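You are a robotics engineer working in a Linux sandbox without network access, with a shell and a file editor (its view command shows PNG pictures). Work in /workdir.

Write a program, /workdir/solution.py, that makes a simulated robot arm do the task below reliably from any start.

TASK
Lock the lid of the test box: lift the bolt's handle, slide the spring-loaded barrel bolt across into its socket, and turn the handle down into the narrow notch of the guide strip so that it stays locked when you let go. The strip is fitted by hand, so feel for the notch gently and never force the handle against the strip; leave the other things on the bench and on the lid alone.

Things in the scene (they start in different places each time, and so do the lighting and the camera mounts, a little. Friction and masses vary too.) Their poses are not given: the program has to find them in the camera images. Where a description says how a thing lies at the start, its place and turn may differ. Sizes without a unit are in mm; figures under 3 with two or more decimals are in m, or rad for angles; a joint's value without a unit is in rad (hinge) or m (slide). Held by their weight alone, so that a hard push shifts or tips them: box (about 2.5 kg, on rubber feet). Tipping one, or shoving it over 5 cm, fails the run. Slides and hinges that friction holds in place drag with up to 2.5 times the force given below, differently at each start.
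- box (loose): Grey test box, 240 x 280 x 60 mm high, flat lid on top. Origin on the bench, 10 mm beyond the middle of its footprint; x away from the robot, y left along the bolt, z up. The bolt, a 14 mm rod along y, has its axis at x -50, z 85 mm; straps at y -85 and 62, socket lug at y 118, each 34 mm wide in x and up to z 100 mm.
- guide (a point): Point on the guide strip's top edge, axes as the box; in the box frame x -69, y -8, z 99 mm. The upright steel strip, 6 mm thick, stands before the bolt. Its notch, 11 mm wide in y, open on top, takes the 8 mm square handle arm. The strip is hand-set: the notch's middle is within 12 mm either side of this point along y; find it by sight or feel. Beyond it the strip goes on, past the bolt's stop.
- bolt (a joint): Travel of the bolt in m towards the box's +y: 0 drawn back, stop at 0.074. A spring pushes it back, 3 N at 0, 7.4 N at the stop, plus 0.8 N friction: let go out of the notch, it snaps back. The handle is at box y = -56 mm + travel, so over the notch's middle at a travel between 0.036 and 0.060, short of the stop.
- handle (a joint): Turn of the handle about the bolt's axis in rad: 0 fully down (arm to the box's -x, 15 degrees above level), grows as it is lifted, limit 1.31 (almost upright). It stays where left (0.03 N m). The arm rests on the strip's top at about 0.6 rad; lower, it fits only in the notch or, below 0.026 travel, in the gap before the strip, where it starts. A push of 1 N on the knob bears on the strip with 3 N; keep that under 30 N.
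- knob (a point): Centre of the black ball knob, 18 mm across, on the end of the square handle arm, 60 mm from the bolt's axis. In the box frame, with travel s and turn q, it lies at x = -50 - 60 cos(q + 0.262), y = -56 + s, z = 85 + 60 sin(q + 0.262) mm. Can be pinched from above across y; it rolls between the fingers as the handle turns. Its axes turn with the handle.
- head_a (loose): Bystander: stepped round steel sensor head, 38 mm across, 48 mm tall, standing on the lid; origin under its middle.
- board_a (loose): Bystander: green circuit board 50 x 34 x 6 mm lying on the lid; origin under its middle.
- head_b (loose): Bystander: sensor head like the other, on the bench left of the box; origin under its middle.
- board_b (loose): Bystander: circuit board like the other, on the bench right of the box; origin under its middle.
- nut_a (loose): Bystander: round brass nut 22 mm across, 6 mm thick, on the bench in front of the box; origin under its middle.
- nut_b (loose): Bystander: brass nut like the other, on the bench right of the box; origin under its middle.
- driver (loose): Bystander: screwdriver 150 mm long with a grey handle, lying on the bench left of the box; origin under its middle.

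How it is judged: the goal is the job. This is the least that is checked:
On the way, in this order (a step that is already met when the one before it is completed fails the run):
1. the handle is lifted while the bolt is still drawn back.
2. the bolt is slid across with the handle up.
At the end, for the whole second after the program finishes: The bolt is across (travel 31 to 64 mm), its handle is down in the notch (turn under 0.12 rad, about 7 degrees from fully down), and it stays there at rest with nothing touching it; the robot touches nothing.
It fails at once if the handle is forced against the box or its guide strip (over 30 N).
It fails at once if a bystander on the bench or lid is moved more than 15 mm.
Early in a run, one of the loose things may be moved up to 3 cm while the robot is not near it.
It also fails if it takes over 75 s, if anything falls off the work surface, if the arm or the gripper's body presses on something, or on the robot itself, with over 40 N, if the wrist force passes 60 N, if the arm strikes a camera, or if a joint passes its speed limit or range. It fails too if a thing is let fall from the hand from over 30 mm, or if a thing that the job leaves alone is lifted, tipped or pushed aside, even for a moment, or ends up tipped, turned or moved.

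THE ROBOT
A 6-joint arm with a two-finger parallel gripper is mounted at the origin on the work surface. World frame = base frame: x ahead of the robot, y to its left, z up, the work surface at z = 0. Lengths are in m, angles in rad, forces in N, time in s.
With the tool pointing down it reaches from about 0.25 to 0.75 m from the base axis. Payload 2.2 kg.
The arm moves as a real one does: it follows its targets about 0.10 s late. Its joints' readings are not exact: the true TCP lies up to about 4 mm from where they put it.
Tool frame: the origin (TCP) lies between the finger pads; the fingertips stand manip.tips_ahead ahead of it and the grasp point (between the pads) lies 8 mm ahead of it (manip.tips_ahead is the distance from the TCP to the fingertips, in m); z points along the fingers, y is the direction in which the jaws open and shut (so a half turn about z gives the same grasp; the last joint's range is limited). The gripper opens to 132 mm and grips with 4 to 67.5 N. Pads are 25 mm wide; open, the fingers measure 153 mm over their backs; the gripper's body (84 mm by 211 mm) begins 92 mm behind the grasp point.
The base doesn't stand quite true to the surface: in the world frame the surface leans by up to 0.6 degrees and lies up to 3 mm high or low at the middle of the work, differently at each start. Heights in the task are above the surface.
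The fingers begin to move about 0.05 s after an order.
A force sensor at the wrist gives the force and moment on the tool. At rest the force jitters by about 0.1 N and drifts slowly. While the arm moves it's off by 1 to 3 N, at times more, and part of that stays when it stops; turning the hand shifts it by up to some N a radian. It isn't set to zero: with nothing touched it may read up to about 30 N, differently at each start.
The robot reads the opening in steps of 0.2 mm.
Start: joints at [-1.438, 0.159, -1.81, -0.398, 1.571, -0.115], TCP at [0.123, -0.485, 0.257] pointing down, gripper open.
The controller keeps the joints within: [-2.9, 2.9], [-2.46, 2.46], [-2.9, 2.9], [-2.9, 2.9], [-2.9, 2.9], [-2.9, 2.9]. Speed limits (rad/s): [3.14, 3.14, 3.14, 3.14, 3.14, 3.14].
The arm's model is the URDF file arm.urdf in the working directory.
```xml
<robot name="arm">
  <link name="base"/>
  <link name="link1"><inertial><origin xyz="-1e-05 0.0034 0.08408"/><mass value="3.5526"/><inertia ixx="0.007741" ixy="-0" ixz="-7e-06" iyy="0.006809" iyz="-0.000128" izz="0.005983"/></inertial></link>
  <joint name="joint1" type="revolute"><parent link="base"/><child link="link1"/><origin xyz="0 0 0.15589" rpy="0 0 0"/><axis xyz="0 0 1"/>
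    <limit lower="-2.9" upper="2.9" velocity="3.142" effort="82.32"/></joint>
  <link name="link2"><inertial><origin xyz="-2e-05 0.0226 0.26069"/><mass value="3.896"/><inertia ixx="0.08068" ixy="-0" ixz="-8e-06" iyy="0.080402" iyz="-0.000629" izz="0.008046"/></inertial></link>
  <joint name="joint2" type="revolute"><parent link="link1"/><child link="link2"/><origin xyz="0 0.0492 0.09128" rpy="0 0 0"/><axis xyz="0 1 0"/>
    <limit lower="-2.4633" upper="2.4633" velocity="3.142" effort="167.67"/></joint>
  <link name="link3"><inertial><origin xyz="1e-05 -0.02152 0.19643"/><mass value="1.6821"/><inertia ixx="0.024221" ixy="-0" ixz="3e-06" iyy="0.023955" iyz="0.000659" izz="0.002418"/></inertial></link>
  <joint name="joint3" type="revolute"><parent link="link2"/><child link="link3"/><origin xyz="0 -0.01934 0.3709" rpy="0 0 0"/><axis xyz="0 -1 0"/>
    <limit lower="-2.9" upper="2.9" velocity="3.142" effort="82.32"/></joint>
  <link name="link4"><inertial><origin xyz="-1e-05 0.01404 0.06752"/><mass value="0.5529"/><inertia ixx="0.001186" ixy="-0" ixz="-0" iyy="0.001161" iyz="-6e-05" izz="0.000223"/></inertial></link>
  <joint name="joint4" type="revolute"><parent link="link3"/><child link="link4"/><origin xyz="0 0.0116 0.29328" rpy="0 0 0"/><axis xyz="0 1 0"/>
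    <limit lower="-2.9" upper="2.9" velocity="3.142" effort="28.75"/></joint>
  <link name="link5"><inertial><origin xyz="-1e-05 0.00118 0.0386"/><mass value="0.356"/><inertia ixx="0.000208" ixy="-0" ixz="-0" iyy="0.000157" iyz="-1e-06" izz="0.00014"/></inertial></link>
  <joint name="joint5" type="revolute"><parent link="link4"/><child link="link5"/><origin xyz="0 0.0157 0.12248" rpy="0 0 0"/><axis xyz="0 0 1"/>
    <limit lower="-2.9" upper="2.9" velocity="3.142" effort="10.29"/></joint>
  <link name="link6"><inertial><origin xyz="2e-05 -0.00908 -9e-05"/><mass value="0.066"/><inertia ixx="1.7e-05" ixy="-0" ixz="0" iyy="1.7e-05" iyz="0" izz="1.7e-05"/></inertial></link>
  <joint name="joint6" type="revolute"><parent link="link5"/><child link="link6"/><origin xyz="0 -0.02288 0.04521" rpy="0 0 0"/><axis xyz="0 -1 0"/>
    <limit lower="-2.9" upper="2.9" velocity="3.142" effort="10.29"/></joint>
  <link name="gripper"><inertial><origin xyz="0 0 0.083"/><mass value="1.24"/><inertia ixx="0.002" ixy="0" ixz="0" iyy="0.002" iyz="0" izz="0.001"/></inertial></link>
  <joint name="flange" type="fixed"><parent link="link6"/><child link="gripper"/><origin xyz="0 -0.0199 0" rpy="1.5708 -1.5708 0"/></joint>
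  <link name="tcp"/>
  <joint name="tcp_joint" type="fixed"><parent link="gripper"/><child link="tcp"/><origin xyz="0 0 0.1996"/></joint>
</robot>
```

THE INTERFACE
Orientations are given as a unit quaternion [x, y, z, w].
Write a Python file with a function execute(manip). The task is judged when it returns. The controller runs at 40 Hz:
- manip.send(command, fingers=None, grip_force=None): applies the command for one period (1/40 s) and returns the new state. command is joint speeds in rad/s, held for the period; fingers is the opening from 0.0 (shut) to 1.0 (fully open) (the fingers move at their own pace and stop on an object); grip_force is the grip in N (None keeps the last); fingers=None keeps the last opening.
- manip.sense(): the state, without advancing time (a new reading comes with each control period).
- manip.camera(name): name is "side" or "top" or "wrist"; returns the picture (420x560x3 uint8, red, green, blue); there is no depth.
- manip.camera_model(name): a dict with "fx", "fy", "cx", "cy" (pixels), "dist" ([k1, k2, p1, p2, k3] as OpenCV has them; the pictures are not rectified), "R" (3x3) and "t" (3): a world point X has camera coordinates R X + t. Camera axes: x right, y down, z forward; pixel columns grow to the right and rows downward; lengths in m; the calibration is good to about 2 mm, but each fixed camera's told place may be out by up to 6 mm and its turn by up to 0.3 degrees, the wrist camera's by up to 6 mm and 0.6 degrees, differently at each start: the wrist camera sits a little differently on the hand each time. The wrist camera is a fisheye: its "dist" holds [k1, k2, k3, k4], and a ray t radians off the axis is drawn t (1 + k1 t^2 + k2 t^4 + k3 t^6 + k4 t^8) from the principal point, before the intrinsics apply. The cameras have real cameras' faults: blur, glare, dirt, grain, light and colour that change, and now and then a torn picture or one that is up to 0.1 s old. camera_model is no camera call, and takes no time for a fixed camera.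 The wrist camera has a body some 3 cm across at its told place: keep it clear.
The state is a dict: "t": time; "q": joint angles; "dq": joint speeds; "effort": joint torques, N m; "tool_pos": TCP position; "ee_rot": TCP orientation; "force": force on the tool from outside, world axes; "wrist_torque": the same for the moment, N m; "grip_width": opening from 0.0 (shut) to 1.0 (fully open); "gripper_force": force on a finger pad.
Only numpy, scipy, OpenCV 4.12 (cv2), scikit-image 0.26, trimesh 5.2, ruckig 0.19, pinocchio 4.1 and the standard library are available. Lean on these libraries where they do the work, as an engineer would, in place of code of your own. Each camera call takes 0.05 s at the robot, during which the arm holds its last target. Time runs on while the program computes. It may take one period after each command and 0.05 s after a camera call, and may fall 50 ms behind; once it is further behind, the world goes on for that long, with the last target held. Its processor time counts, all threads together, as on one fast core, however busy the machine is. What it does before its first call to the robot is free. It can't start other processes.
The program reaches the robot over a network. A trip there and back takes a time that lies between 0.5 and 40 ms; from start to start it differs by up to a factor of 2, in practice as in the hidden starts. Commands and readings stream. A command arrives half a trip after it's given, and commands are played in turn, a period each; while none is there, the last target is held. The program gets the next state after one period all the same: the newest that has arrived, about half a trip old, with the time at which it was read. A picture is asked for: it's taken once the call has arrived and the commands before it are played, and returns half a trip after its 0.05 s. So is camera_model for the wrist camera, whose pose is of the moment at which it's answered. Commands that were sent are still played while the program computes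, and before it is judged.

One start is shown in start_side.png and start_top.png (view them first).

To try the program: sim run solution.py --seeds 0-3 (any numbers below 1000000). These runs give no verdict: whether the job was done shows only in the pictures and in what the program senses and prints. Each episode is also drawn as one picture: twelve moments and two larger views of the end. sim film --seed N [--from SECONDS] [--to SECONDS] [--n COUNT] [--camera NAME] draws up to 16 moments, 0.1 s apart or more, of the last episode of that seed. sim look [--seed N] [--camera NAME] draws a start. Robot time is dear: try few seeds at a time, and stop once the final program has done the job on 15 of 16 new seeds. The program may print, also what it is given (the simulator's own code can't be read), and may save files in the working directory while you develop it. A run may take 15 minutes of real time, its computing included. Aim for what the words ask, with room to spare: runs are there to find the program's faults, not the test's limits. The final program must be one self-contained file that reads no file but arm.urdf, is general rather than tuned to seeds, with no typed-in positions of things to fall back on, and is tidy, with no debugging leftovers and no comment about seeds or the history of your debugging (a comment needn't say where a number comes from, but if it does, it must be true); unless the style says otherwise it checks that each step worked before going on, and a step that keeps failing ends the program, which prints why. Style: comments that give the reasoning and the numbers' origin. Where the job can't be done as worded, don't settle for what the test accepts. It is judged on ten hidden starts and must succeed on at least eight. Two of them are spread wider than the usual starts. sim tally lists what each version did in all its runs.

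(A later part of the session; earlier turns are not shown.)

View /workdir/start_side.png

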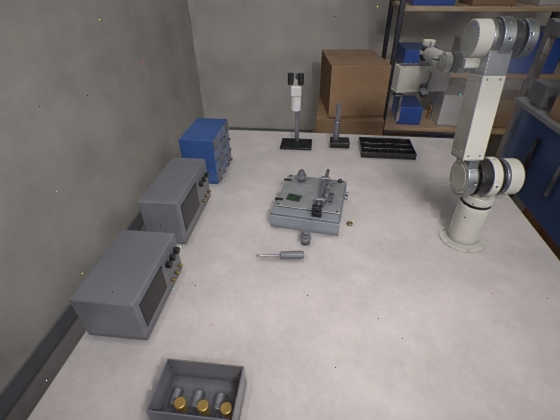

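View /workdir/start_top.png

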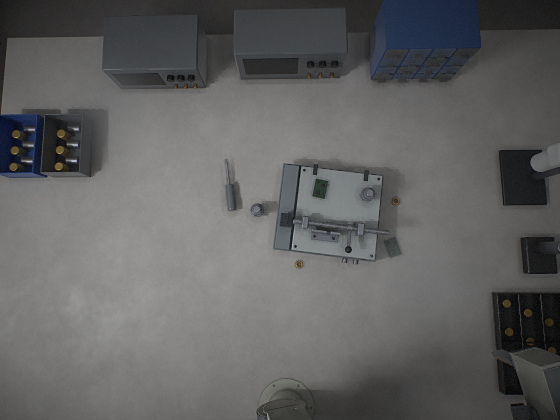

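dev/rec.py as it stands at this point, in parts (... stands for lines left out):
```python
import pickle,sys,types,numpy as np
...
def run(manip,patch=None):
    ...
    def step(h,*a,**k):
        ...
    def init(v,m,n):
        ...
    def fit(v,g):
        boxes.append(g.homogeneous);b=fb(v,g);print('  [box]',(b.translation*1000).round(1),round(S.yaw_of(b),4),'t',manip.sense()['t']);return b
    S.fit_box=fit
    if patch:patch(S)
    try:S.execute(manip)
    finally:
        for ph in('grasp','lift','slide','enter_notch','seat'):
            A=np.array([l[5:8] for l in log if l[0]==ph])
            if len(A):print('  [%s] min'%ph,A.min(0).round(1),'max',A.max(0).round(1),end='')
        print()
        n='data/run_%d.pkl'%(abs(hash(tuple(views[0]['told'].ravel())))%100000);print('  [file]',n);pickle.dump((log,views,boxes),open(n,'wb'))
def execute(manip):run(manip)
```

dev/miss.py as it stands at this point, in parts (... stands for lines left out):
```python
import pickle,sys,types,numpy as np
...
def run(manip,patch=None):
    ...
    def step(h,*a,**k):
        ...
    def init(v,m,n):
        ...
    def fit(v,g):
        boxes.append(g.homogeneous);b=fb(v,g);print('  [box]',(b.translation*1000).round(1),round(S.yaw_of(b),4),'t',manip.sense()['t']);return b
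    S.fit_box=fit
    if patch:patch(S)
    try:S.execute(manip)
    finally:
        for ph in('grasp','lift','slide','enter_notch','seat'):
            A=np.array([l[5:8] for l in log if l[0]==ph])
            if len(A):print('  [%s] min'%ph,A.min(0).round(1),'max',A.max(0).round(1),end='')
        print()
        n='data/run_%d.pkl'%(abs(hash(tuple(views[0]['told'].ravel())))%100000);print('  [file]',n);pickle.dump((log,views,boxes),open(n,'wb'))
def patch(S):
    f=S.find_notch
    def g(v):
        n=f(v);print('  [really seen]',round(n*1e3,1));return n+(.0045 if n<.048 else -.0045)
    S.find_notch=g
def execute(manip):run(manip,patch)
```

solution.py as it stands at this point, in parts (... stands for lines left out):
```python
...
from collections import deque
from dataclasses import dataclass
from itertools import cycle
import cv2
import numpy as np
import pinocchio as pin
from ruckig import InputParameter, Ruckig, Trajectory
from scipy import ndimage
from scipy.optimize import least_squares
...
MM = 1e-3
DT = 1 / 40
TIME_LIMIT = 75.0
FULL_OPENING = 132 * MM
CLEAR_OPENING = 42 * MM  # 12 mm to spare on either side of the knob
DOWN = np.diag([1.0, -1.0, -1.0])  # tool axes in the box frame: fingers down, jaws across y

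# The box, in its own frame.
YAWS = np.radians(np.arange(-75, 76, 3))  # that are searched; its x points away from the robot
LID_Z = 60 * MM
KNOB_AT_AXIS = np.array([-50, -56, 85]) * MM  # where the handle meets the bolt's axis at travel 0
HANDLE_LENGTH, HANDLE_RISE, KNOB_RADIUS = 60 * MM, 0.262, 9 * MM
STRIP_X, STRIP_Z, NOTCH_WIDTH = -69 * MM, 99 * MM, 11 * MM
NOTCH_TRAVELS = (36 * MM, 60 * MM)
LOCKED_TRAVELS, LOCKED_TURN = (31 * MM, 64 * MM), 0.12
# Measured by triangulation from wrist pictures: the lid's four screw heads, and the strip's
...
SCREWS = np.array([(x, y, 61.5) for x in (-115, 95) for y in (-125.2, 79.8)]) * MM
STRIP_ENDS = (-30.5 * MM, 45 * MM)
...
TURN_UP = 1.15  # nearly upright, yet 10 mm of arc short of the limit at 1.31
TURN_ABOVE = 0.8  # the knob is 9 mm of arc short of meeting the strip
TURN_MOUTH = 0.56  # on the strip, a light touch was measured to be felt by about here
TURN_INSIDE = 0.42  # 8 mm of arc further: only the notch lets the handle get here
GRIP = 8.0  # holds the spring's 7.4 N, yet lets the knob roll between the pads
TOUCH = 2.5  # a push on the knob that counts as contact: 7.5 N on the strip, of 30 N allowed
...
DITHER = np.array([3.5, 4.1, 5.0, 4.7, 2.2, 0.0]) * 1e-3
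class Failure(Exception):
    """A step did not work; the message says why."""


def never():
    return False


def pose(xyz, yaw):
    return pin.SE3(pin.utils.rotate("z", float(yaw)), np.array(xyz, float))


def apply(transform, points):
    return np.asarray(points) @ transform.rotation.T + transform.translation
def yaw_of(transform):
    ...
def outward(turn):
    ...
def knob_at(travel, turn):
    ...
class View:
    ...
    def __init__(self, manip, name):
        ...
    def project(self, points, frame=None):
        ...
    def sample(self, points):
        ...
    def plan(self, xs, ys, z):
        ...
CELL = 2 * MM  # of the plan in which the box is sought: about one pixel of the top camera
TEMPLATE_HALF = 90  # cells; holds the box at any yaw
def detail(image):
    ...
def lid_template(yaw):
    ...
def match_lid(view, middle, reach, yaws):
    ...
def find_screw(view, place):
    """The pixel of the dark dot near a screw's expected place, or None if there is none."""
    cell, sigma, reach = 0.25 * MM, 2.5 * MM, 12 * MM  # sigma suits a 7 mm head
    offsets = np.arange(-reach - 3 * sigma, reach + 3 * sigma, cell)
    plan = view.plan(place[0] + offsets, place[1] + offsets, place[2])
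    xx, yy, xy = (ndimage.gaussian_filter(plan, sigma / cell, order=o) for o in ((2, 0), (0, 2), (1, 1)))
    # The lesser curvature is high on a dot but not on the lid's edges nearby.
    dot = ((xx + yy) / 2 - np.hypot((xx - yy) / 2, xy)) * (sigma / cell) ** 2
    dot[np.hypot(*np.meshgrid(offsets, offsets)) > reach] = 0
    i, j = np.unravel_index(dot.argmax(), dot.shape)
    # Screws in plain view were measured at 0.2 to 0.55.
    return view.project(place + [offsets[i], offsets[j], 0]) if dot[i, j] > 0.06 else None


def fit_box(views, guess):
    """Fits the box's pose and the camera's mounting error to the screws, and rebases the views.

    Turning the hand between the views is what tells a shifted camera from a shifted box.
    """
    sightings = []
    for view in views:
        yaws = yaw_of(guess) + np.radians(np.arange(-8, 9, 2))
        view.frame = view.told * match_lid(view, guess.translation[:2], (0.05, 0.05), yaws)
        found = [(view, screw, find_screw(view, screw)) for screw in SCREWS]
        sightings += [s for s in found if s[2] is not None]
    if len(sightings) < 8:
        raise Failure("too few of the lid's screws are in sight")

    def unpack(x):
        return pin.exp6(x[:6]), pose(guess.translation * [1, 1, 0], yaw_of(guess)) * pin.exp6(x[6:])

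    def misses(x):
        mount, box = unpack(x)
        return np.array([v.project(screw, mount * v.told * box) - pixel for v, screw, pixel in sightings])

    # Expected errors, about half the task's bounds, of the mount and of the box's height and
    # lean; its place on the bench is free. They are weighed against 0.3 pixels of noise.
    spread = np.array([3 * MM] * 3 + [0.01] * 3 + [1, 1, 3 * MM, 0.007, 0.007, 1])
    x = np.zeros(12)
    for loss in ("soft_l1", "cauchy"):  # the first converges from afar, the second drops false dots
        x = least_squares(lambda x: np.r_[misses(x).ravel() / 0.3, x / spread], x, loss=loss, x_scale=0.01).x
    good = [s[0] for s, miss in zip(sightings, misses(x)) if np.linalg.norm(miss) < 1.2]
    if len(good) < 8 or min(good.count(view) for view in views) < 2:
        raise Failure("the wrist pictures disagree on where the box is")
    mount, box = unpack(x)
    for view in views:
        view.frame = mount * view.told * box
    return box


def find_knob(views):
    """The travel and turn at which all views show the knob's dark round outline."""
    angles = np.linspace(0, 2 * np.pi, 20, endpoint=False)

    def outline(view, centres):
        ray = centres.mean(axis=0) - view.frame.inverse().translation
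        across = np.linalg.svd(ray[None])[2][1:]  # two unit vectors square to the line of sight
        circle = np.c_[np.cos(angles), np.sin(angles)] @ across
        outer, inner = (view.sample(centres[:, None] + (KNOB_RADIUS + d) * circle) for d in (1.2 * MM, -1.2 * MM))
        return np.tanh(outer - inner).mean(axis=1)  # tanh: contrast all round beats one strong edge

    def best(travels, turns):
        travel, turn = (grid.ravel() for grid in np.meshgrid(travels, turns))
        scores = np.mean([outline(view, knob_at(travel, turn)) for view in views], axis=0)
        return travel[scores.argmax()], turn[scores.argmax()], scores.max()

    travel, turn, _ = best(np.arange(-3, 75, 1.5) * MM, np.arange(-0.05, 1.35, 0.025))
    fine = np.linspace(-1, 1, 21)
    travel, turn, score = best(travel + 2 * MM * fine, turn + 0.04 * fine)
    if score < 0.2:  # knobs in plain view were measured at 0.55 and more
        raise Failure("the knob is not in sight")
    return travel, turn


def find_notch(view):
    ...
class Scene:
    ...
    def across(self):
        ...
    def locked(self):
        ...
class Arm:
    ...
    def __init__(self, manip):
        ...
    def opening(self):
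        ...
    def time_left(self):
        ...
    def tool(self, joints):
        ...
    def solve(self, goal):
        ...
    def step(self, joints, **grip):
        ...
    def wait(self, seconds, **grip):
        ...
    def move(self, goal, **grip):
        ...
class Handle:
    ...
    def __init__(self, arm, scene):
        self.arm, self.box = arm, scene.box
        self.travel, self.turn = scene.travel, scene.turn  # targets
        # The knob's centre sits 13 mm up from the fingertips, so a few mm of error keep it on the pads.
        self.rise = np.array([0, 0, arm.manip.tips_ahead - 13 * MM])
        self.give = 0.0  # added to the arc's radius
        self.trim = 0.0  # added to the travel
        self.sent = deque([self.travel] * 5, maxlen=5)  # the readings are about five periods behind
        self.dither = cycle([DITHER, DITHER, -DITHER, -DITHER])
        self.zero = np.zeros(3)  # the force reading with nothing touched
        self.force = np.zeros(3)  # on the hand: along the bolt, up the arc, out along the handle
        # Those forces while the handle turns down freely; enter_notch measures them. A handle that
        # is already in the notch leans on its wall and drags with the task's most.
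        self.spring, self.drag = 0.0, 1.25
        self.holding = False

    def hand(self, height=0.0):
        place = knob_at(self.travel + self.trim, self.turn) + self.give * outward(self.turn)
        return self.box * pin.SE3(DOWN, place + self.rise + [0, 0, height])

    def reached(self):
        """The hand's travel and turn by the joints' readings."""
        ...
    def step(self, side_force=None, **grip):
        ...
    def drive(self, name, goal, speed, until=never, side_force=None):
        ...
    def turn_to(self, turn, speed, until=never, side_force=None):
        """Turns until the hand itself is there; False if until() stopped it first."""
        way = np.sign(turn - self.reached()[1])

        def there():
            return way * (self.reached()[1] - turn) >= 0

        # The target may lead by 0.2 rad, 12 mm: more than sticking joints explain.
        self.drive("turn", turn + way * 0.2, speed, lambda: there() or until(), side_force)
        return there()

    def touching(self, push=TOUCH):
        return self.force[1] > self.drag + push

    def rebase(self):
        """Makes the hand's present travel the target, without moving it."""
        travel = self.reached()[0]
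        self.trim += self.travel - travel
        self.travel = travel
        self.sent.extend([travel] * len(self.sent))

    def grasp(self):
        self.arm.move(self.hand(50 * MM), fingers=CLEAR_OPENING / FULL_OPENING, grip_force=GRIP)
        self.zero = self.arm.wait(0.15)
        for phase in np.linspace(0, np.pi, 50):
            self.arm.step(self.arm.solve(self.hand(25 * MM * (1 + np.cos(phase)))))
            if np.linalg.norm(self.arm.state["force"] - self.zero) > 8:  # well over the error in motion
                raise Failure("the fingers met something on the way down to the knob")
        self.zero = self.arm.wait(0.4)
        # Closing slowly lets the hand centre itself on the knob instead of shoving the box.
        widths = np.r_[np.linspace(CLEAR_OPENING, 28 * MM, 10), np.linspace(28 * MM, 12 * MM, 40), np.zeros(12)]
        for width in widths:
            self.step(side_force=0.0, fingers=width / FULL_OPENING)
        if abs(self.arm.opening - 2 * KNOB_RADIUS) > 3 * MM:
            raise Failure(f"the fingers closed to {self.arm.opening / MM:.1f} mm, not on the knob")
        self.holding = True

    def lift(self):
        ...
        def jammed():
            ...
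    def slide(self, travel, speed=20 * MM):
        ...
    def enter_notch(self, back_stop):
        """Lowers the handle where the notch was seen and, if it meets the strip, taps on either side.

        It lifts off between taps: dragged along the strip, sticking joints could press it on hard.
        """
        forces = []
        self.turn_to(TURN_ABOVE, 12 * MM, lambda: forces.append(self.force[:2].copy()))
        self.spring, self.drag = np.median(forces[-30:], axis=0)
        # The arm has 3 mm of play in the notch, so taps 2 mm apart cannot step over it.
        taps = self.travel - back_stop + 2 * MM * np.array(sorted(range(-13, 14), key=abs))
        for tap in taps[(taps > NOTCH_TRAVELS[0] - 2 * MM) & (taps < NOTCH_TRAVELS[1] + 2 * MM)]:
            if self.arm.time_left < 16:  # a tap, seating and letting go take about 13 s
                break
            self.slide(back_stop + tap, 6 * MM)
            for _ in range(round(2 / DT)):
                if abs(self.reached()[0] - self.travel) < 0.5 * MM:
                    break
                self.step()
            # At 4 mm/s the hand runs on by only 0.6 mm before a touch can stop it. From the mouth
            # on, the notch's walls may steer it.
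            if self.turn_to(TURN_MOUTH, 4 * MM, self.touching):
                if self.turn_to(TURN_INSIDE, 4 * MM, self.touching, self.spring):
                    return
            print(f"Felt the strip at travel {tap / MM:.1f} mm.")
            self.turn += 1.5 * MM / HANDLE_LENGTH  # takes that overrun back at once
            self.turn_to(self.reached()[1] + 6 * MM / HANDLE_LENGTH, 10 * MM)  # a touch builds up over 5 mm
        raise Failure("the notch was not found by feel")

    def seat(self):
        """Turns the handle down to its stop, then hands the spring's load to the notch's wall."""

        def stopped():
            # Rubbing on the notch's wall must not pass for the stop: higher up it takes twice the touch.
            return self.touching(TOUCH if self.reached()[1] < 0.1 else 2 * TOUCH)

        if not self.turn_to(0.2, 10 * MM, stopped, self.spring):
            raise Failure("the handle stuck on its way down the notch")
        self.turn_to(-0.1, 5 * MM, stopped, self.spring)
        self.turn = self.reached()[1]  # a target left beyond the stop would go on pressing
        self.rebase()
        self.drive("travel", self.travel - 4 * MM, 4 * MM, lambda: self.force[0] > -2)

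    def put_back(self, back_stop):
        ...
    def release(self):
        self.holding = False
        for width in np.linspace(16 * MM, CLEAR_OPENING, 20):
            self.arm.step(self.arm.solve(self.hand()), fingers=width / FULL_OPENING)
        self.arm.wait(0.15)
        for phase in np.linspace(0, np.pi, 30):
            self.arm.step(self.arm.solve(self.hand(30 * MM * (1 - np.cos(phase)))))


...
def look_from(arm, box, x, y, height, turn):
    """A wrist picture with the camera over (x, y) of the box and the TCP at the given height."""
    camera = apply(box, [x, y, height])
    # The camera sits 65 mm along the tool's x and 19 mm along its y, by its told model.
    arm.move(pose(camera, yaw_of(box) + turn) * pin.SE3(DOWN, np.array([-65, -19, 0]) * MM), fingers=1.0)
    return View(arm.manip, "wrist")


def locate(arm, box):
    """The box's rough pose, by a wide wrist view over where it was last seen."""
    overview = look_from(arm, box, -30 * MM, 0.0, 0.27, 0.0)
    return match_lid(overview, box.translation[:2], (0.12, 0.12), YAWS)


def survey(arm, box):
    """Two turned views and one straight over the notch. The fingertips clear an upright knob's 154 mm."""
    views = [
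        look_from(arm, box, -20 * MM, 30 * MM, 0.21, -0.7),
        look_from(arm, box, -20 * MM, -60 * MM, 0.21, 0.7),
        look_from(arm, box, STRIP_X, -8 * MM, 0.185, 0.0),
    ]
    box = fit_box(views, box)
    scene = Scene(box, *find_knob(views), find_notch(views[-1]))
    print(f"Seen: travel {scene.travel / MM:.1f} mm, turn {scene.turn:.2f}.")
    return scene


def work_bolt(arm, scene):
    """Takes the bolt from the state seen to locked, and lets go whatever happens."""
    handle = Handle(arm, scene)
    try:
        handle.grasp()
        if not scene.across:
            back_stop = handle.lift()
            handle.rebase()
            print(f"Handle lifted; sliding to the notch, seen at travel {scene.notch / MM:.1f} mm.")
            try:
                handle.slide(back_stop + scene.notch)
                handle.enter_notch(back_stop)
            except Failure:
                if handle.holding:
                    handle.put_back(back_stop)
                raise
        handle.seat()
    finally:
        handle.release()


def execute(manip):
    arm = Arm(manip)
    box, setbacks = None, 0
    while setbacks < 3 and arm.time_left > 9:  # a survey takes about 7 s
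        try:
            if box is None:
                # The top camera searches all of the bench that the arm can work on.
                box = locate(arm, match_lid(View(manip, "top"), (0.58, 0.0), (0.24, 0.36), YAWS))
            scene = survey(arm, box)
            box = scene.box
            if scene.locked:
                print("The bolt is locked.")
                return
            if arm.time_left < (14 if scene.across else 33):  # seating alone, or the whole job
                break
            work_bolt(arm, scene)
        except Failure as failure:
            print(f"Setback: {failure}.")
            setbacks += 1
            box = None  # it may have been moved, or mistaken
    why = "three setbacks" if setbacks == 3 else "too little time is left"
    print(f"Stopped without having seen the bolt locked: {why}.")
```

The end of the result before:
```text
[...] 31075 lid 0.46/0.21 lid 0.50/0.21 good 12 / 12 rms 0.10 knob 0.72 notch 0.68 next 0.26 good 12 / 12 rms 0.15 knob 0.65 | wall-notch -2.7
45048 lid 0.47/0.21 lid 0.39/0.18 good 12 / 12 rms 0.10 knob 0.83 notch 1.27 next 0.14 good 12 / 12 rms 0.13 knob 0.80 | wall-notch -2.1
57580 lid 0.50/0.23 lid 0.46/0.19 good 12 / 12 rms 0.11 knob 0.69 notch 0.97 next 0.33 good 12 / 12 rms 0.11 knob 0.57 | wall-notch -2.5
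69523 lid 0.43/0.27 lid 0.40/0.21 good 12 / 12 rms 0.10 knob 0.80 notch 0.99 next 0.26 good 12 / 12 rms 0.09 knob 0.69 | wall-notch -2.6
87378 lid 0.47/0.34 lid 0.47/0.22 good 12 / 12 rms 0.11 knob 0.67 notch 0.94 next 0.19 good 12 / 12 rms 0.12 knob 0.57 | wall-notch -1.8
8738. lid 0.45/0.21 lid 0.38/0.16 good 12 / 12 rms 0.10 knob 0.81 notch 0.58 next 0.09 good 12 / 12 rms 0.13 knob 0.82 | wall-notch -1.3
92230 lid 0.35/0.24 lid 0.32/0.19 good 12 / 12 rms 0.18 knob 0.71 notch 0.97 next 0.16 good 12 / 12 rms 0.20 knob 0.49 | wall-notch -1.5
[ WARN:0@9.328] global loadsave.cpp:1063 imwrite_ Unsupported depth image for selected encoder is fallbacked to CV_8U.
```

```bash
cd /workdir; python3 - <<'E'
s=open('solution.py').read()
def rep(a,b):
    global s
    assert s.count(a)==1,a
    s=s.replace(a,b)
rep("        self.give = 0.0  # added to the arc's radius\n","        self.height = 50 * MM  # of the hand above its place on the knob\n        self.give = 0.0  # added to the arc's radius\n")
rep("def hand(self, height=0.0):","def hand(self):");rep("[0, 0, height])\n\n    def reached","[0, 0, self.height])\n\n    def reached")
rep("""    def grasp(self):
        self.arm.move(self.hand(50 * MM), fingers=CLEAR_OPENING / FULL_OPENING, grip_force=GRIP)
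        self.zero = self.arm.wait(0.15)
        for phase in np.linspace(0, np.pi, 50):
            self.arm.step(self.arm.solve(self.hand(25 * MM * (1 + np.cos(phase)))))
""","""    def approach(self):
        self.arm.move(self.hand(), fingers=CLEAR_OPENING / FULL_OPENING, grip_force=GRIP)
        self.zero = self.arm.wait(0.15)

    def grasp(self):
        for self.height in ease(self.height, 0.0, 1.25):
            self.arm.step(self.arm.solve(self.hand()))
""")
rep("np.linspace(16 * MM, CLEAR_OPENING, 20)","np.linspace(self.arm.opening, CLEAR_OPENING, 20)")
rep("""        for phase in np.linspace(0, np.pi, 30):
            self.arm.step(self.arm.solve(self.hand(30 * MM * (1 - np.cos(phase)))))
""","""        # 70 mm up, the fingertips clear the knob at any turn and everything else on the lid.
        for self.height in ease(self.height, 70 * MM, 0.8):
            self.arm.step(self.arm.solve(self.hand()))
""")
rep("def pose(xyz",'''def ease(start, end, seconds):
    """Values, one per period, that go from start to end without a jolt."""
    return start + (end - start) * (1 - np.cos(np.linspace(0, np.pi, round(seconds / DT)))) / 2


def pose(xyz''')
rep("    handle = Handle(arm, scene)\n","    handle = Handle(arm, scene)\n    handle.approach()\n")
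a=s.index("def locate(");b=s.index("def survey(")
s=s[:a]+'''def locate(arm, from_top):
    """The box's rough pose: sought all over the workspace, then again from just above it."""
    if from_top:
        view = View(arm.manip, "top")
    else:
        view = look_from(arm, pose([*WORKSPACE_MIDDLE, 0], 0), 0.0, 0.0, 0.36, 0.0)
    box = match_lid(view, WORKSPACE_MIDDLE, WORKSPACE_REACH, YAWS)
    # The second look also catches a box that was moved while the arm was on its way.
    view = look_from(arm, box, -30 * MM, 0.0, 0.27, 0.0)
    return match_lid(view, box.translation[:2], (0.12, 0.12), YAWS)


'''+s[b:]
rep("YAWS = np.radians(np.arange(-75, 76, 3))  # that are searched; its x points away from the robot\n","")
rep("# The box, in its own frame.\n","""# Where the box is sought: ahead of the robot, as far as the arm could reach the knob, with the
# box's x pointing more or less away from the robot.
WORKSPACE_MIDDLE, WORKSPACE_REACH = (0.58, 0.0), (0.24, 0.36)
YAWS = np.radians(np.arange(-75, 76, 3))

# The box, in its own frame.
""")
a=s.index("def execute(")
s=s[:a]+'''def execute(manip):
    arm = Arm(manip)
    scene, setbacks = None, 0
    while setbacks < 3 and arm.time_left > (9 if scene else 13):  # surveying takes 7 s, locating 4 s
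        last, scene = scene, None  # after a failed survey the box is sought afresh
        try:
            # After a setback the arm may hide the box from the top camera, or that may have erred.
            scene = survey(arm, last.box if last else locate(arm, from_top=setbacks == 0))
            if scene.locked:
                print("The bolt is locked.")
                return
            if arm.time_left < (14 if scene.across else 30):  # seating alone, or the whole job
                break
            work_bolt(arm, scene)
        except Failure as failure:
            print(f"Setback: {failure}.")
            setbacks += 1
    why = "three setbacks" if setbacks == 3 else "too little time is left"
    print(f"Stopped without having seen the bolt locked: {why}.")
'''
open('solution.py','w').write(s)
s=open('dev/rec.py').read()
open('dev/f1.py','w').write(s.replace("def execute(manip):run(manip)","""def patch(S):
    f=S.match_lid
    def g(v,*a):
        b=f(v,*a)
        return b if v.fisheye else S.pose([.5,-.3 if b.translation[1]>0 else .3,0],0)
    S.match_lid=g
def execute(manip):run(manip,patch)"""))
open('dev/f2.py','w').write(s.replace("def execute(manip):run(manip)","""def patch(S):
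    f=S.Handle.enter_notch;n=[]
    def g(h,b):
        n.append(1)
        if len(n)==1:
            h.turn_to(.75,.012);raise S.Failure('injected')
        f(h,b)
    S.Handle.enter_notch=g
def execute(manip):run(manip,patch)"""))
E
sim run dev/f1.py --seeds 5; sim run dev/f2.py --seeds 6
```

```text
seed 5: ran (50.79 s, 1.49 s of it while the program computed)
  peaks (forces smoothed over 0.04 s; joint_speed as a share of its limit): {'wrist_N': 7.47, 'joint_speed': 0.48}
  printed:
    Setback: too few of the lid's screws are in sight.
      [box] [614.   29.1  -0.8] 0.0315 t 18.55
    Seen: travel -0.4 mm, turn 0.15.
    Handle lifted; sliding to the notch, seen at travel 37.3 mm.
      [box] [613.7  29.6  -0.9] 0.0333 t 49.4167
    Seen: travel 35.1 mm, turn 0.01.
    The bolt is locked.
      [grasp] min [ 0.  -1.5 -0.5] max [5.1 1.  2.2]  [lift] min [-1.4 -3.5 -3.5] max [ 1.4 -0.8  4.5]  [slide] min [-6.8 -2.6  1.2] max [-1.1  0.2  5. ]  [enter_notch] min [-6.3 -0.6 -5.2] max [-3.3  2.3  4.3]  [seat] min [-5.2  0.3 -4.4] max [-1.8  4.7  2.3]
      [file] data/run_72784.pkl
seed 5 drawn, picture: /workdir/pics/film_18_5.png
1 run
seed 6: ran (67.13 s, 1.17 s of it while the program computed)
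  peaks (forces smoothed over 0.04 s; joint_speed as a share of its limit): {'wrist_N': 11.79, 'joint_speed': 0.48}
  printed:
      [box] [614.3 -79.8   6.3] 0.1401 t 8.9
    Seen: travel 0.0 mm, turn 0.18.
    Handle lifted; sliding to the notch, seen at travel 60.3 mm.
    Setback: injected.
      [box] [613.6 -79.    6.2] 0.1393 t 35.6
    Seen: travel 0.0 mm, turn 0.95.
    Handle lifted; sliding to the notch, seen at travel 60.3 mm.
      [box] [613.3 -79.4   6.3] 0.1327 t 65.725
    Seen: travel 58.3 mm, turn -0.01.
    The bolt is locked.
      [grasp] min [-0.5 -1.3 -2. ] max [8.8 0.9 4.5]  [lift] min [ -2.5  -2.4 -10.7] max [6.2 0.2 2.8]  [slide] min [-8.3 -1.7 -7.5] max [2.9 0.9 4.6]  [enter_notch] min [-8.  -0.4 -3.4] max [-5.2  1.6  1.1]  [seat] min [-7.4 -0.8 -4.6] max [-1.9  3.9  5.1]
      [file] data/run_20979.pkl
seed 6 drawn, picture: /workdir/pics/film_19_6.png
1 run
```

```bash
cd /workdir; python3 - <<'E'
s=open('solution.py').read()
def rep(a,b):
    global s
    assert s.count(a)==1,a
    s=s.replace(a,b)
rep("        for self.height in ease(self.height, 0.0, 1.25):\n","        for height in ease(self.height, 0.0, 1.25):\n            self.height = height\n")
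rep("        for self.height in ease(self.height, 70 * MM, 0.8):\n","        for height in ease(self.height, 70 * MM, 0.8):\n            self.height = height\n")
rep("were measured at 0.55 and more","were measured at about 0.5 to 0.85")
rep("measured at 0.2 to 0.55","measured at about 0.2 to 0.55")
rep("        # 70 mm up, the fingertips clear the knob at any turn and everything else on the lid.\n","        # 70 mm up, the fingertips are well above the knob and everything else on the lid.\n")
rep("than sticking joints explain.\n","than sticking joints explain.\n")
rep("""    if len(good) < 8 or min(""","""    # Of twelve sightings, dirt or the sensor head may cost a few; a box that moved spoils a whole view.
    if len(good) < 8 or min(""")
rep("wall.\"\"\"\n\n        def stopped","wall.\"\"\"\n\n        def stopped")
rep("""        self.drive("travel", self.travel - 4 * MM""","""        # The wall is at most 3 mm back; once it bears the spring, letting go causes no snap.
        self.drive("travel", self.travel - 4 * MM""")
rep("""            for _ in range(round(2 / DT)):
""","""            for _ in range(round(2 / DT)):  # lets the trim bring the hand in line
""")
rep("        self.turn_to(TURN_ABOVE, 12 * MM, lambda: forces.append(self.force[:2].copy()))\n        self.spring, self.drag = np.median(forces[-30:], axis=0)\n",
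"""
        def blocked():
            forces.append(self.force[:2].copy())
            return self.touching(2 * TOUCH)

        if not self.turn_to(TURN_ABOVE, 12 * MM, blocked):
            raise Failure("the handle met something above the strip")
        self.spring, self.drag = np.median(forces[-30:], axis=0)
""")
open('solution.py','w').write(s)
E
cat solution.py; awk 'length>120' solution.py
```

```text
"""Lock the test box: lift the bolt's handle, slide the bolt across, turn the handle into the notch.

The top camera finds the box roughly. Three wrist pictures then give the box's pose, the wrist
camera's mounting error, the knob and the notch. The hand pinches the knob and leads it along its
arc, yielding to the forces it meets, and lowers it slowly enough to feel the strip if the notch
is missed. A second survey, after letting go, checks that the bolt is locked.

Units are m, rad, N and s. Unless a comment says otherwise, the box's sizes are the task's.
"""
from collections import deque
from dataclasses import dataclass
from itertools import cycle

import cv2
import numpy as np
import pinocchio as pin
from ruckig import InputParameter, Ruckig, Trajectory
from scipy import ndimage
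from scipy.optimize import least_squares

cv2.setNumThreads(1)  # processor time is charged for all threads together

MM = 1e-3
DT = 1 / 40
TIME_LIMIT = 75.0
FULL_OPENING = 132 * MM
CLEAR_OPENING = 42 * MM  # 12 mm to spare on either side of the knob
DOWN = np.diag([1.0, -1.0, -1.0])  # tool axes in the box frame: fingers down, jaws across y

# Where the box is sought: ahead of the robot, as far as the arm could reach the knob, with the
# box's x pointing more or less away from the robot.
WORKSPACE_MIDDLE, WORKSPACE_REACH = (0.58, 0.0), (0.24, 0.36)
YAWS = np.radians(np.arange(-75, 76, 3))

# The box, in its own frame.
LID_Z = 60 * MM
KNOB_AT_AXIS = np.array([-50, -56, 85]) * MM  # where the handle meets the bolt's axis at travel 0
HANDLE_LENGTH, HANDLE_RISE, KNOB_RADIUS = 60 * MM, 0.262, 9 * MM
STRIP_X, STRIP_Z, NOTCH_WIDTH = -69 * MM, 99 * MM, 11 * MM
NOTCH_TRAVELS = (36 * MM, 60 * MM)
LOCKED_TRAVELS, LOCKED_TURN = (31 * MM, 64 * MM), 0.12
# Measured by triangulation from wrist pictures: the lid's four screw heads, and the strip's
# two ends counted from the middle of its notch.
SCREWS = np.array([(x, y, 61.5) for x in (-115, 95) for y in (-125.2, 79.8)]) * MM
STRIP_ENDS = (-30.5 * MM, 45 * MM)

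# Turns of the handle. The 8 mm arm meets the strip's inner top corner, 16 mm out from the axis
# and 14 mm above it, at atan(14 / 16) + asin(4 / 21.3) - 0.262 = 0.65.
TURN_UP = 1.15  # nearly upright, yet 10 mm of arc short of the limit at 1.31
TURN_ABOVE = 0.8  # the knob is 9 mm of arc short of meeting the strip
TURN_MOUTH = 0.56  # on the strip, a light touch was measured to be felt by about here
TURN_INSIDE = 0.42  # 8 mm of arc further: only the notch lets the handle get here

GRIP = 8.0  # holds the spring's 7.4 N, yet lets the knob roll between the pads
TOUCH = 2.5  # a push on the knob that counts as contact: 7.5 N on the strip, of 30 N allowed
# Each joint's friction torque over its servo's stiffness, both measured in free space. A 10 Hz
# dither of this size brings a joint to the verge of slipping, so that it follows small moves.
DITHER = np.array([3.5, 4.1, 5.0, 4.7, 2.2, 0.0]) * 1e-3


class Failure(Exception):
    """A step did not work; the message says why."""


def never():
    return False


def ease(start, end, seconds):
    """Values, one per period, that go from start to end without a jolt."""
    return start + (end - start) * (1 - np.cos(np.linspace(0, np.pi, round(seconds / DT)))) / 2


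def pose(xyz, yaw):
    return pin.SE3(pin.utils.rotate("z", float(yaw)), np.array(xyz, float))


def apply(transform, points):
    return np.asarray(points) @ transform.rotation.T + transform.translation


def yaw_of(transform):
    return np.arctan2(transform.rotation[1, 0], transform.rotation[0, 0])


def outward(turn):
    """Unit vector(s) along the handle in the box frame."""
    angle = np.asarray(turn) + HANDLE_RISE
    return np.stack([-np.cos(angle), np.zeros_like(angle), np.sin(angle)], axis=-1)


def knob_at(travel, turn):
    return KNOB_AT_AXIS + HANDLE_LENGTH * outward(turn) + np.multiply.outer(travel, [0, 1, 0])


# ---------------------------------------------------------------------------------------- seeing


class View:
    """A picture and its camera. Brightness is logarithmic, so contrasts outlast a change of light."""

    def __init__(self, manip, name):
        # The median of three frames drops a torn frame and some of the grain.
        frame = np.median([manip.camera(name) for _ in range(3)], axis=0)
        self.image = np.log(frame.mean(axis=2) + 10).astype(np.float32)  # + 10 calms noise in the dark
        model = manip.camera_model(name)
        self.matrix = np.array([[model["fx"], 0, model["cx"]], [0, model["fy"], model["cy"]], [0, 0, 1]])
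        self.dist = np.array(model["dist"], float)
        self.fisheye = name == "wrist"
        self.told = pin.SE3(np.array(model["R"], float), np.array(model["t"], float))
        self.frame = self.told  # takes points to the camera: from the world, later from the box

    def project(self, points, frame=None):
        seen = apply(self.frame if frame is None else frame, points)
        rays = (seen / np.maximum(seen[..., 2:], MM)).reshape(-1, 1, 3)
        if self.fisheye:
            pixels = cv2.fisheye.distortPoints(rays[..., :2].copy(), self.matrix, self.dist)
        else:
            pixels = cv2.projectPoints(rays, np.zeros(3), np.zeros(3), self.matrix, self.dist)[0]
        return pixels.reshape(seen.shape[:-1] + (2,))

    def sample(self, points):
        columns, rows = np.moveaxis(self.project(points), -1, 0)
        return ndimage.map_coordinates(self.image, [rows, columns], order=1, mode="nearest")

    def plan(self, xs, ys, z):
        """The picture redrawn on the level plane at height z; rows are xs, columns ys."""
        x, y = np.meshgrid(xs, ys, indexing="ij")
        return self.sample(np.stack([x, y, np.full_like(x, z)], axis=-1))


CELL = 2 * MM  # of the plan in which the box is sought: about one pixel of the top camera
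TEMPLATE_HALF = 90  # cells; holds the box at any yaw


def detail(image):
    """Removes shading that is broader than the box's dark marks."""
    return image - cv2.GaussianBlur(image, (0, 0), 4)


def lid_template(yaw):
    """The box's dark marks from above. Places (mm) and darkness are read off rectified pictures."""
    marks = [  # x from, x to, y from, y to, darkness
        (-130, 110, -142, 137, 70), (-128, 108, -140, 135, 0),  # rim
        (-128, 108, 91, 96, 220),  # slit beside the lid
        (87, 117, 44, 56, 255), (87, 117, -98, -86, 255),  # hinges
        (-67, -33, 106, 130, 200),  # socket lug
        (-65, -58, -30, 42, 130),  # shade between strip and bolt
        (-111, -95, -64, -48, 255),  # knob
    ] + [(x - 3.5, x + 3.5, y - 3.5, y + 3.5, 255) for x, y, _ in SCREWS / MM]
    fine, size = 4, 2 * TEMPLATE_HALF + 1  # drawn four times finer, for smooth edges
    canvas = np.zeros((size * fine, size * fine), np.uint8)
    for x0, x1, y0, y1, darkness in marks:
        corners = apply(pose([0, 0, 0], yaw), [(x0, y0, 0), (x1, y0, 0), (x1, y1, 0), (x0, y1, 0)])
        pixels = (corners[:, 1::-1] * MM / CELL + size / 2) * fine
        cv2.fillConvexPoly(canvas, pixels.astype(np.int32), darkness)
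    small = cv2.resize(canvas, (size, size), interpolation=cv2.INTER_AREA).astype(np.float32)
    return detail(cv2.GaussianBlur(small, (0, 0), 1))


def match_lid(view, middle, reach, yaws):
    """The box's pose that best fits one view, within reach (x, y) of middle; good to about 1 cm."""
    margin = TEMPLATE_HALF * CELL
    xs, ys = (m + np.arange(-r - margin, r + margin, CELL) for m, r in zip(middle, reach))
    plan = cv2.GaussianBlur(view.plan(xs, ys, LID_Z), (0, 0), 0.7)
    dark = cv2.morphologyEx(plan, cv2.MORPH_BLACKHAT, np.ones((15, 15), np.uint8))  # marks under 30 mm
    dark = detail(np.sqrt(np.minimum(dark, 0.8) + 0.03))  # marks paled by glare still count
    scores = np.array([cv2.matchTemplate(dark, lid_template(yaw), cv2.TM_CCOEFF_NORMED) for yaw in yaws])
    k, i, j = np.unravel_index(scores.argmax(), scores.shape)
    return pose([xs[i] + margin, ys[j] + margin, 0], yaws[k])


def find_screw(view, place):
    """The pixel of the dark dot near a screw's expected place, or None if there is none."""
    cell, sigma, reach = 0.25 * MM, 2.5 * MM, 12 * MM  # sigma suits a 7 mm head
    offsets = np.arange(-reach - 3 * sigma, reach + 3 * sigma, cell)
    plan = view.plan(place[0] + offsets, place[1] + offsets, place[2])
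    xx, yy, xy = (ndimage.gaussian_filter(plan, sigma / cell, order=o) for o in ((2, 0), (0, 2), (1, 1)))
    # The lesser curvature is high on a dot but not on the lid's edges nearby.
    dot = ((xx + yy) / 2 - np.hypot((xx - yy) / 2, xy)) * (sigma / cell) ** 2
    dot[np.hypot(*np.meshgrid(offsets, offsets)) > reach] = 0
    i, j = np.unravel_index(dot.argmax(), dot.shape)
    # Screws in plain view were measured at about 0.2 to 0.55.
    return view.project(place + [offsets[i], offsets[j], 0]) if dot[i, j] > 0.06 else None


def fit_box(views, guess):
    """Fits the box's pose and the camera's mounting error to the screws, and rebases the views.

    Turning the hand between the views is what tells a shifted camera from a shifted box.
    """
    sightings = []
    for view in views:
        yaws = yaw_of(guess) + np.radians(np.arange(-8, 9, 2))
        view.frame = view.told * match_lid(view, guess.translation[:2], (0.05, 0.05), yaws)
        found = [(view, screw, find_screw(view, screw)) for screw in SCREWS]
        sightings += [s for s in found if s[2] is not None]
    if len(sightings) < 8:
        raise Failure("too few of the lid's screws are in sight")

    def unpack(x):
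        return pin.exp6(x[:6]), pose(guess.translation * [1, 1, 0], yaw_of(guess)) * pin.exp6(x[6:])

    def misses(x):
        mount, box = unpack(x)
        return np.array([v.project(screw, mount * v.told * box) - pixel for v, screw, pixel in sightings])

    # Expected errors, about half the task's bounds, of the mount and of the box's height and
    # lean; its place on the bench is free. They are weighed against 0.3 pixels of noise.
    spread = np.array([3 * MM] * 3 + [0.01] * 3 + [1, 1, 3 * MM, 0.007, 0.007, 1])
    x = np.zeros(12)
    for loss in ("soft_l1", "cauchy"):  # the first converges from afar, the second drops false dots
        x = least_squares(lambda x: np.r_[misses(x).ravel() / 0.3, x / spread], x, loss=loss, x_scale=0.01).x
    good = [s[0] for s, miss in zip(sightings, misses(x)) if np.linalg.norm(miss) < 1.2]
    # Of twelve sightings, dirt or the sensor head may cost a few; a box that moved spoils a whole view.
    if len(good) < 8 or min(good.count(view) for view in views) < 2:
        raise Failure("the wrist pictures disagree on where the box is")
    mount, box = unpack(x)
    for view in views:
        view.frame = mount * view.told * box
    return box


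def find_knob(views):
    """The travel and turn at which all views show the knob's dark round outline."""
    angles = np.linspace(0, 2 * np.pi, 20, endpoint=False)

    def outline(view, centres):
        ray = centres.mean(axis=0) - view.frame.inverse().translation
        across = np.linalg.svd(ray[None])[2][1:]  # two unit vectors square to the line of sight
        circle = np.c_[np.cos(angles), np.sin(angles)] @ across
        outer, inner = (view.sample(centres[:, None] + (KNOB_RADIUS + d) * circle) for d in (1.2 * MM, -1.2 * MM))
        return np.tanh(outer - inner).mean(axis=1)  # tanh: contrast all round beats one strong edge

    def best(travels, turns):
        travel, turn = (grid.ravel() for grid in np.meshgrid(travels, turns))
        scores = np.mean([outline(view, knob_at(travel, turn)) for view in views], axis=0)
        return travel[scores.argmax()], turn[scores.argmax()], scores.max()

    travel, turn, _ = best(np.arange(-3, 75, 1.5) * MM, np.arange(-0.05, 1.35, 0.025))
    fine = np.linspace(-1, 1, 21)
    travel, turn, score = best(travel + 2 * MM * fine, turn + 0.04 * fine)
    if score < 0.2:  # knobs in plain view were measured at about 0.5 to 0.85
        raise Failure("the knob is not in sight")
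    return travel, turn


def find_notch(view):
    """The travel at the notch's middle, from the edges of the strip's bright top seen from above."""
    cell = 0.1 * MM
    ys = np.arange(-60 * MM, 60 * MM, cell)
    profile = view.plan(STRIP_X + np.linspace(-1.5, 1.5, 5) * MM, ys, STRIP_Z).mean(axis=0)
    slope = np.tanh(ndimage.gaussian_filter1d(profile, 0.8 * MM / cell, order=1) * MM / cell)
    travels = np.arange(NOTCH_TRAVELS[0] - MM, NOTCH_TRAVELS[1] + MM, cell)
    # The notch's own edges count most; the strip's ends tell it from a shadow or a speck.
    edges = ((STRIP_ENDS[0], 0.5), (-NOTCH_WIDTH / 2, -1), (NOTCH_WIDTH / 2, 1), (STRIP_ENDS[1], -0.5))
    score = sum(weight * np.interp(KNOB_AT_AXIS[1] + travels + y, ys, slope) for y, weight in edges)
    return travels[score.argmax()]


@dataclass
class Scene:
    box: pin.SE3
    travel: float
    turn: float
    notch: float  # the travel at which the handle is over the notch; void if the handle hides it

    @property
    def across(self):
        return LOCKED_TRAVELS[0] < self.travel < LOCKED_TRAVELS[1]

    @property
    def locked(self):
        return self.across and self.turn < LOCKED_TURN - 0.04  # less 2.4 mm of arc for the camera's error


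# ---------------------------------------------------------------------------------------- moving


class Arm:
    """Keeps the joint target that the speed commands add up to, and steers it."""

    def __init__(self, manip):
        self.manip = manip
        self.model = pin.buildModelFromUrdf("arm.urdf")
        self.data = self.model.createData()
        self.tcp = self.model.getFrameId("tcp")
        self.state = manip.sense()
        self.target = np.array(self.state["q"], float)

    @property
    def opening(self):
        return self.state["grip_width"] * FULL_OPENING

    @property
    def time_left(self):
        return TIME_LIMIT - self.manip.sense()["t"]

    def tool(self, joints):
        pin.forwardKinematics(self.model, self.data, joints)
        return pin.updateFramePlacement(self.model, self.data, self.tcp).copy()

    def solve(self, goal):
        """The joints, on the present branch, that put the tool at the goal."""
        q = self.target
        for _ in range(100):
            now = self.tool(q)
            error = np.r_[goal.translation - now.translation, pin.log3(goal.rotation @ now.rotation.T)]
            if np.linalg.norm(error) < 1e-6 and np.all(np.abs(q) < self.model.upperPositionLimit - 0.05):
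                return q
            jacobian = pin.computeFrameJacobian(self.model, self.data, q, self.tcp, pin.LOCAL_WORLD_ALIGNED)
            step = np.linalg.lstsq(jacobian, error, rcond=1e-4)[0]
            q = q + step / max(1.0, np.abs(step).max() / 0.2)  # short steps stay on the branch
        raise Failure("a pose is out of the arm's reach")

    def step(self, joints, **grip):
        self.state = self.manip.send((joints - self.target) / DT, **grip)
        self.target = joints

    def wait(self, seconds, **grip):
        """Holds still; returns the mean force of the last 0.15 s."""
        forces = []
        for _ in range(round(seconds / DT)):
            self.step(self.target, **grip)
            forces.append(self.state["force"])
        return np.mean(forces[-6:], axis=0)

    def move(self, goal, **grip):
        """A move through free space, at up to half the joints' speed limit."""
        plan, path = InputParameter(6), Trajectory(6)
        plan.current_position, plan.target_position = self.target, self.solve(goal)
        plan.max_velocity, plan.max_acceleration, plan.max_jerk = [1.5] * 6, [3.0] * 6, [15.0] * 6
        Ruckig(6).calculate(plan, path)
        for t in np.arange(DT, path.duration + DT, DT):
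            self.step(np.array(path.at_time(min(t, path.duration))[0]), **grip)
        self.wait(0.35, **grip)  # the arm lags by 0.1 s, and a picture may be 0.1 s old


class Handle:
    """Leads the hand in the handle's own coordinates: the bolt's travel and the handle's turn.

    The arm's joints stick: on reversing they were measured to fall up to 5 mm behind at the hand,
    and under the spring's load they stay behind. So the targets are dithered, the travel is trimmed
    by the joints' readings, the arc's radius yields to force, and progress is judged by where the
    hand is rather than by its target.
    """

    def __init__(self, arm, scene):
        self.arm, self.box = arm, scene.box
        self.travel, self.turn = scene.travel, scene.turn  # targets
        # The knob's centre sits 13 mm up from the fingertips, so a few mm of error keep it on the pads.
        self.rise = np.array([0, 0, arm.manip.tips_ahead - 13 * MM])
        self.height = 50 * MM  # of the hand above its place on the knob
        self.give = 0.0  # added to the arc's radius
        self.trim = 0.0  # added to the travel
        self.sent = deque([self.travel] * 5, maxlen=5)  # the readings are about five periods behind
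        self.dither = cycle([DITHER, DITHER, -DITHER, -DITHER])
        self.zero = np.zeros(3)  # the force reading with nothing touched
        self.force = np.zeros(3)  # on the hand: along the bolt, up the arc, out along the handle
        # Those forces while the handle turns down freely; enter_notch measures them. A handle that
        # is already in the notch leans on its wall and drags with the task's most.
        self.spring, self.drag = 0.0, 1.25
        self.holding = False

    def hand(self):
        place = knob_at(self.travel + self.trim, self.turn) + self.give * outward(self.turn)
        return self.box * pin.SE3(DOWN, place + self.rise + [0, 0, self.height])

    def reached(self):
        """The hand's travel and turn by the joints' readings."""
        x, y, z = apply(self.box.inverse(), self.arm.state["tool_pos"]) - self.rise - KNOB_AT_AXIS
        return y, np.arctan2(z, -x) - HANDLE_RISE

    def step(self, side_force=None, **grip):
        """One period. The travel keeps to its target or, given a side force, yields to keep that."""
        side, _, radial = self.force
        # The radius is a spring of 0.35 mm/N with 0.2 s of lag; much softer, and the loop's 0.15 s
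        # of delay could make it ring. It leans in with 1 N, as pulling up unloads the box's feet.
        self.give += (0.35 * MM * (radial - 1.0) - self.give) * DT / 0.2
        if side_force is None:
            self.trim += 3.0 * (self.sent[0] - self.reached()[0]) * DT  # 3 per second suits that delay
        else:
            excess = side - side_force
            self.trim += 0.6 * MM * (excess - np.clip(excess, -0.7, 0.7)) * DT  # 0.7 N: reading's error
        self.trim = np.clip(self.trim, -8 * MM, 8 * MM)
        self.sent.append(self.travel)
        self.arm.step(self.arm.solve(self.hand()) + next(self.dither), **grip)

        turn = self.reached()[1]
        axes = np.array([[0, 1, 0], outward(turn + np.pi / 2), outward(turn)])
        reading = axes @ self.box.rotation.T @ (self.arm.state["force"] - self.zero)
        self.force += 0.6 * (reading - self.force)  # light smoothing, since delay adds to contact forces
        if self.holding and self.arm.opening < 13 * MM:
            self.holding = False
            raise Failure("the knob slipped out of the fingers")

    def drive(self, name, goal, speed, until=never, side_force=None):
        """Runs the "travel" or "turn" target to a goal at a speed of the knob; True if until() stopped it."""
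        metres = HANDLE_LENGTH if name == "turn" else 1.0
        acceleration, now = 0.03, 0.0  # joints that reverse slowly fall less far behind
        while abs(left := (goal - getattr(self, name)) * metres) > 0.01 * MM:
            now = min(speed, now + acceleration * DT, np.sqrt(2 * acceleration * abs(left)))
            setattr(self, name, getattr(self, name) + np.clip(left, -now * DT, now * DT) / metres)
            self.step(side_force)
            if until():
                return True
        return False

    def turn_to(self, turn, speed, until=never, side_force=None):
        """Turns until the hand itself is there; False if until() stopped it first."""
        way = np.sign(turn - self.reached()[1])

        def there():
            return way * (self.reached()[1] - turn) >= 0

        # The target may lead by 0.2 rad, 12 mm: more than sticking joints explain.
        self.drive("turn", turn + way * 0.2, speed, lambda: there() or until(), side_force)
        return there()

    def touching(self, push=TOUCH):
        return self.force[1] > self.drag + push

    def rebase(self):
        """Makes the hand's present travel the target, without moving it."""
        travel = self.reached()[0]
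        self.trim += self.travel - travel
        self.travel = travel
        self.sent.extend([travel] * len(self.sent))

    def approach(self):
        self.arm.move(self.hand(), fingers=CLEAR_OPENING / FULL_OPENING, grip_force=GRIP)
        self.zero = self.arm.wait(0.15)

    def grasp(self):
        for height in ease(self.height, 0.0, 1.25):
            self.height = height
            self.arm.step(self.arm.solve(self.hand()))
            if np.linalg.norm(self.arm.state["force"] - self.zero) > 8:  # well over the error in motion
                raise Failure("the fingers met something on the way down to the knob")
        self.zero = self.arm.wait(0.4)
        # Closing slowly lets the hand centre itself on the knob instead of shoving the box.
        widths = np.r_[np.linspace(CLEAR_OPENING, 28 * MM, 10), np.linspace(28 * MM, 12 * MM, 40), np.zeros(12)]
        for width in widths:
            self.step(side_force=0.0, fingers=width / FULL_OPENING)
        if abs(self.arm.opening - 2 * KNOB_RADIUS) > 3 * MM:
            raise Failure(f"the fingers closed to {self.arm.opening / MM:.1f} mm, not on the knob")
        self.holding = True

    def lift(self):
        """Lifts the handle; returns the hand's travel with the bolt drawn back."""
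        samples = []

        def jammed():
            samples.append((abs(self.force[0]), self.reached()[0]))
            return self.force[1] < -7  # friction needs 1.25 N at most

        if self.drive("turn", TURN_UP, 18 * MM, jammed, side_force=0.0) or self.reached()[1] < TURN_ABOVE:
            raise Failure("the handle would not lift")
        # Whenever the hand carries none of the spring's 3 N, the bolt is on its back stop.
        load, travel = np.transpose(samples)
        return np.median(travel[load <= np.percentile(load, 30)])

    def slide(self, travel, speed=20 * MM):
        # Spring and friction need 9.4 N at most.
        if self.drive("travel", travel, speed, lambda: abs(self.force[0]) > 14):
            raise Failure("the bolt would not slide")

    def enter_notch(self, back_stop):
        """Lowers the handle where the notch was seen and, if it meets the strip, taps on either side.

        It lifts off between taps: dragged along the strip, sticking joints could press it on hard.
        """
        forces = []

        def blocked():
            forces.append(self.force[:2].copy())
            return self.touching(2 * TOUCH)

        if not self.turn_to(TURN_ABOVE, 12 * MM, blocked):
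            raise Failure("the handle met something above the strip")
        self.spring, self.drag = np.median(forces[-30:], axis=0)
        # The arm has 3 mm of play in the notch, so taps 2 mm apart cannot step over it.
        taps = self.travel - back_stop + 2 * MM * np.array(sorted(range(-13, 14), key=abs))
        for tap in taps[(taps > NOTCH_TRAVELS[0] - 2 * MM) & (taps < NOTCH_TRAVELS[1] + 2 * MM)]:
            if self.arm.time_left < 16:  # a tap, seating and letting go take about 13 s
                break
            self.slide(back_stop + tap, 6 * MM)
            for _ in range(round(2 / DT)):  # lets the trim bring the hand in line
                if abs(self.reached()[0] - self.travel) < 0.5 * MM:
                    break
                self.step()
            # At 4 mm/s the hand runs on by only 0.6 mm before a touch can stop it. From the mouth
            # on, the notch's walls may steer it.
            if self.turn_to(TURN_MOUTH, 4 * MM, self.touching):
                if self.turn_to(TURN_INSIDE, 4 * MM, self.touching, self.spring):
                    return
            print(f"Felt the strip at travel {tap / MM:.1f} mm.")
            self.turn += 1.5 * MM / HANDLE_LENGTH  # takes that overrun back at once
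            self.turn_to(self.reached()[1] + 6 * MM / HANDLE_LENGTH, 10 * MM)  # a touch builds up over 5 mm
        raise Failure("the notch was not found by feel")

    def seat(self):
        """Turns the handle down to its stop, then hands the spring's load to the notch's wall."""

        def stopped():
            # Rubbing on the notch's wall must not pass for the stop: higher up it takes twice the touch.
            return self.touching(TOUCH if self.reached()[1] < 0.1 else 2 * TOUCH)

        if not self.turn_to(0.2, 10 * MM, stopped, self.spring):
            raise Failure("the handle stuck on its way down the notch")
        self.turn_to(-0.1, 5 * MM, stopped, self.spring)
        self.turn = self.reached()[1]  # a target left beyond the stop would go on pressing
        self.rebase()
        # The wall is at most 3 mm back; once it bears the spring, letting go causes no snap.
        self.drive("travel", self.travel - 4 * MM, 4 * MM, lambda: self.force[0] > -2)

    def put_back(self, back_stop):
        """Takes the bolt back by hand, so that it does not snap back on being let go."""
        self.turn_to(TURN_ABOVE + 0.1, 18 * MM, lambda: self.force[1] < -7)
        self.slide(back_stop)

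    def release(self):
        self.holding = False
        for width in np.linspace(self.arm.opening, CLEAR_OPENING, 20):
            self.arm.step(self.arm.solve(self.hand()), fingers=width / FULL_OPENING)
        self.arm.wait(0.15)
        # 70 mm up, the fingertips are well above the knob and everything else on the lid.
        for height in ease(self.height, 70 * MM, 0.8):
            self.height = height
            self.arm.step(self.arm.solve(self.hand()))


# --------------------------------------------------------------------------------------- the job


def look_from(arm, box, x, y, height, turn):
    """A wrist picture with the camera over (x, y) of the box and the TCP at the given height."""
    camera = apply(box, [x, y, height])
    # The camera sits 65 mm along the tool's x and 19 mm along its y, by its told model.
    arm.move(pose(camera, yaw_of(box) + turn) * pin.SE3(DOWN, np.array([-65, -19, 0]) * MM), fingers=1.0)
    return View(arm.manip, "wrist")


def locate(arm, from_top):
    """The box's rough pose: sought all over the workspace, then again from just above it."""
    if from_top:
        view = View(arm.manip, "top")
    else:
        view = look_from(arm, pose([*WORKSPACE_MIDDLE, 0], 0), 0.0, 0.0, 0.36, 0.0)
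    box = match_lid(view, WORKSPACE_MIDDLE, WORKSPACE_REACH, YAWS)
    # The second look also catches a box that was moved while the arm was on its way.
    view = look_from(arm, box, -30 * MM, 0.0, 0.27, 0.0)
    return match_lid(view, box.translation[:2], (0.12, 0.12), YAWS)


def survey(arm, box):
    """Two turned views and one straight over the notch. The fingertips clear an upright knob's 154 mm."""
    views = [
        look_from(arm, box, -20 * MM, 30 * MM, 0.21, -0.7),
        look_from(arm, box, -20 * MM, -60 * MM, 0.21, 0.7),
        look_from(arm, box, STRIP_X, -8 * MM, 0.185, 0.0),
    ]
    box = fit_box(views, box)
    scene = Scene(box, *find_knob(views), find_notch(views[-1]))
    print(f"Seen: travel {scene.travel / MM:.1f} mm, turn {scene.turn:.2f}.")
    return scene


def work_bolt(arm, scene):
    """Takes the bolt from the state seen to locked, and lets go whatever happens."""
    handle = Handle(arm, scene)
    handle.approach()
    try:
        handle.grasp()
        if not scene.across:
            back_stop = handle.lift()
            handle.rebase()
            print(f"Handle lifted; sliding to the notch, seen at travel {scene.notch / MM:.1f} mm.")
            try:
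                handle.slide(back_stop + scene.notch)
                handle.enter_notch(back_stop)
            except Failure:
                if handle.holding:
                    handle.put_back(back_stop)
                raise
        handle.seat()
    finally:
        handle.release()


def execute(manip):
    arm = Arm(manip)
    scene, setbacks = None, 0
    while setbacks < 3 and arm.time_left > (9 if scene else 13):  # surveying takes 7 s, locating 4 s
        last, scene = scene, None  # after a failed survey the box is sought afresh
        try:
            # After a setback the arm may hide the box from the top camera, or that may have erred.
            scene = survey(arm, last.box if last else locate(arm, from_top=setbacks == 0))
            if scene.locked:
                print("The bolt is locked.")
                return
            if arm.time_left < (14 if scene.across else 30):  # seating alone, or the whole job
                break
            work_bolt(arm, scene)
        except Failure as failure:
            print(f"Setback: {failure}.")
            setbacks += 1
    why = "three setbacks" if setbacks == 3 else "too little time is left"
    print(f"Stopped without having seen the bolt locked: {why}.")
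```

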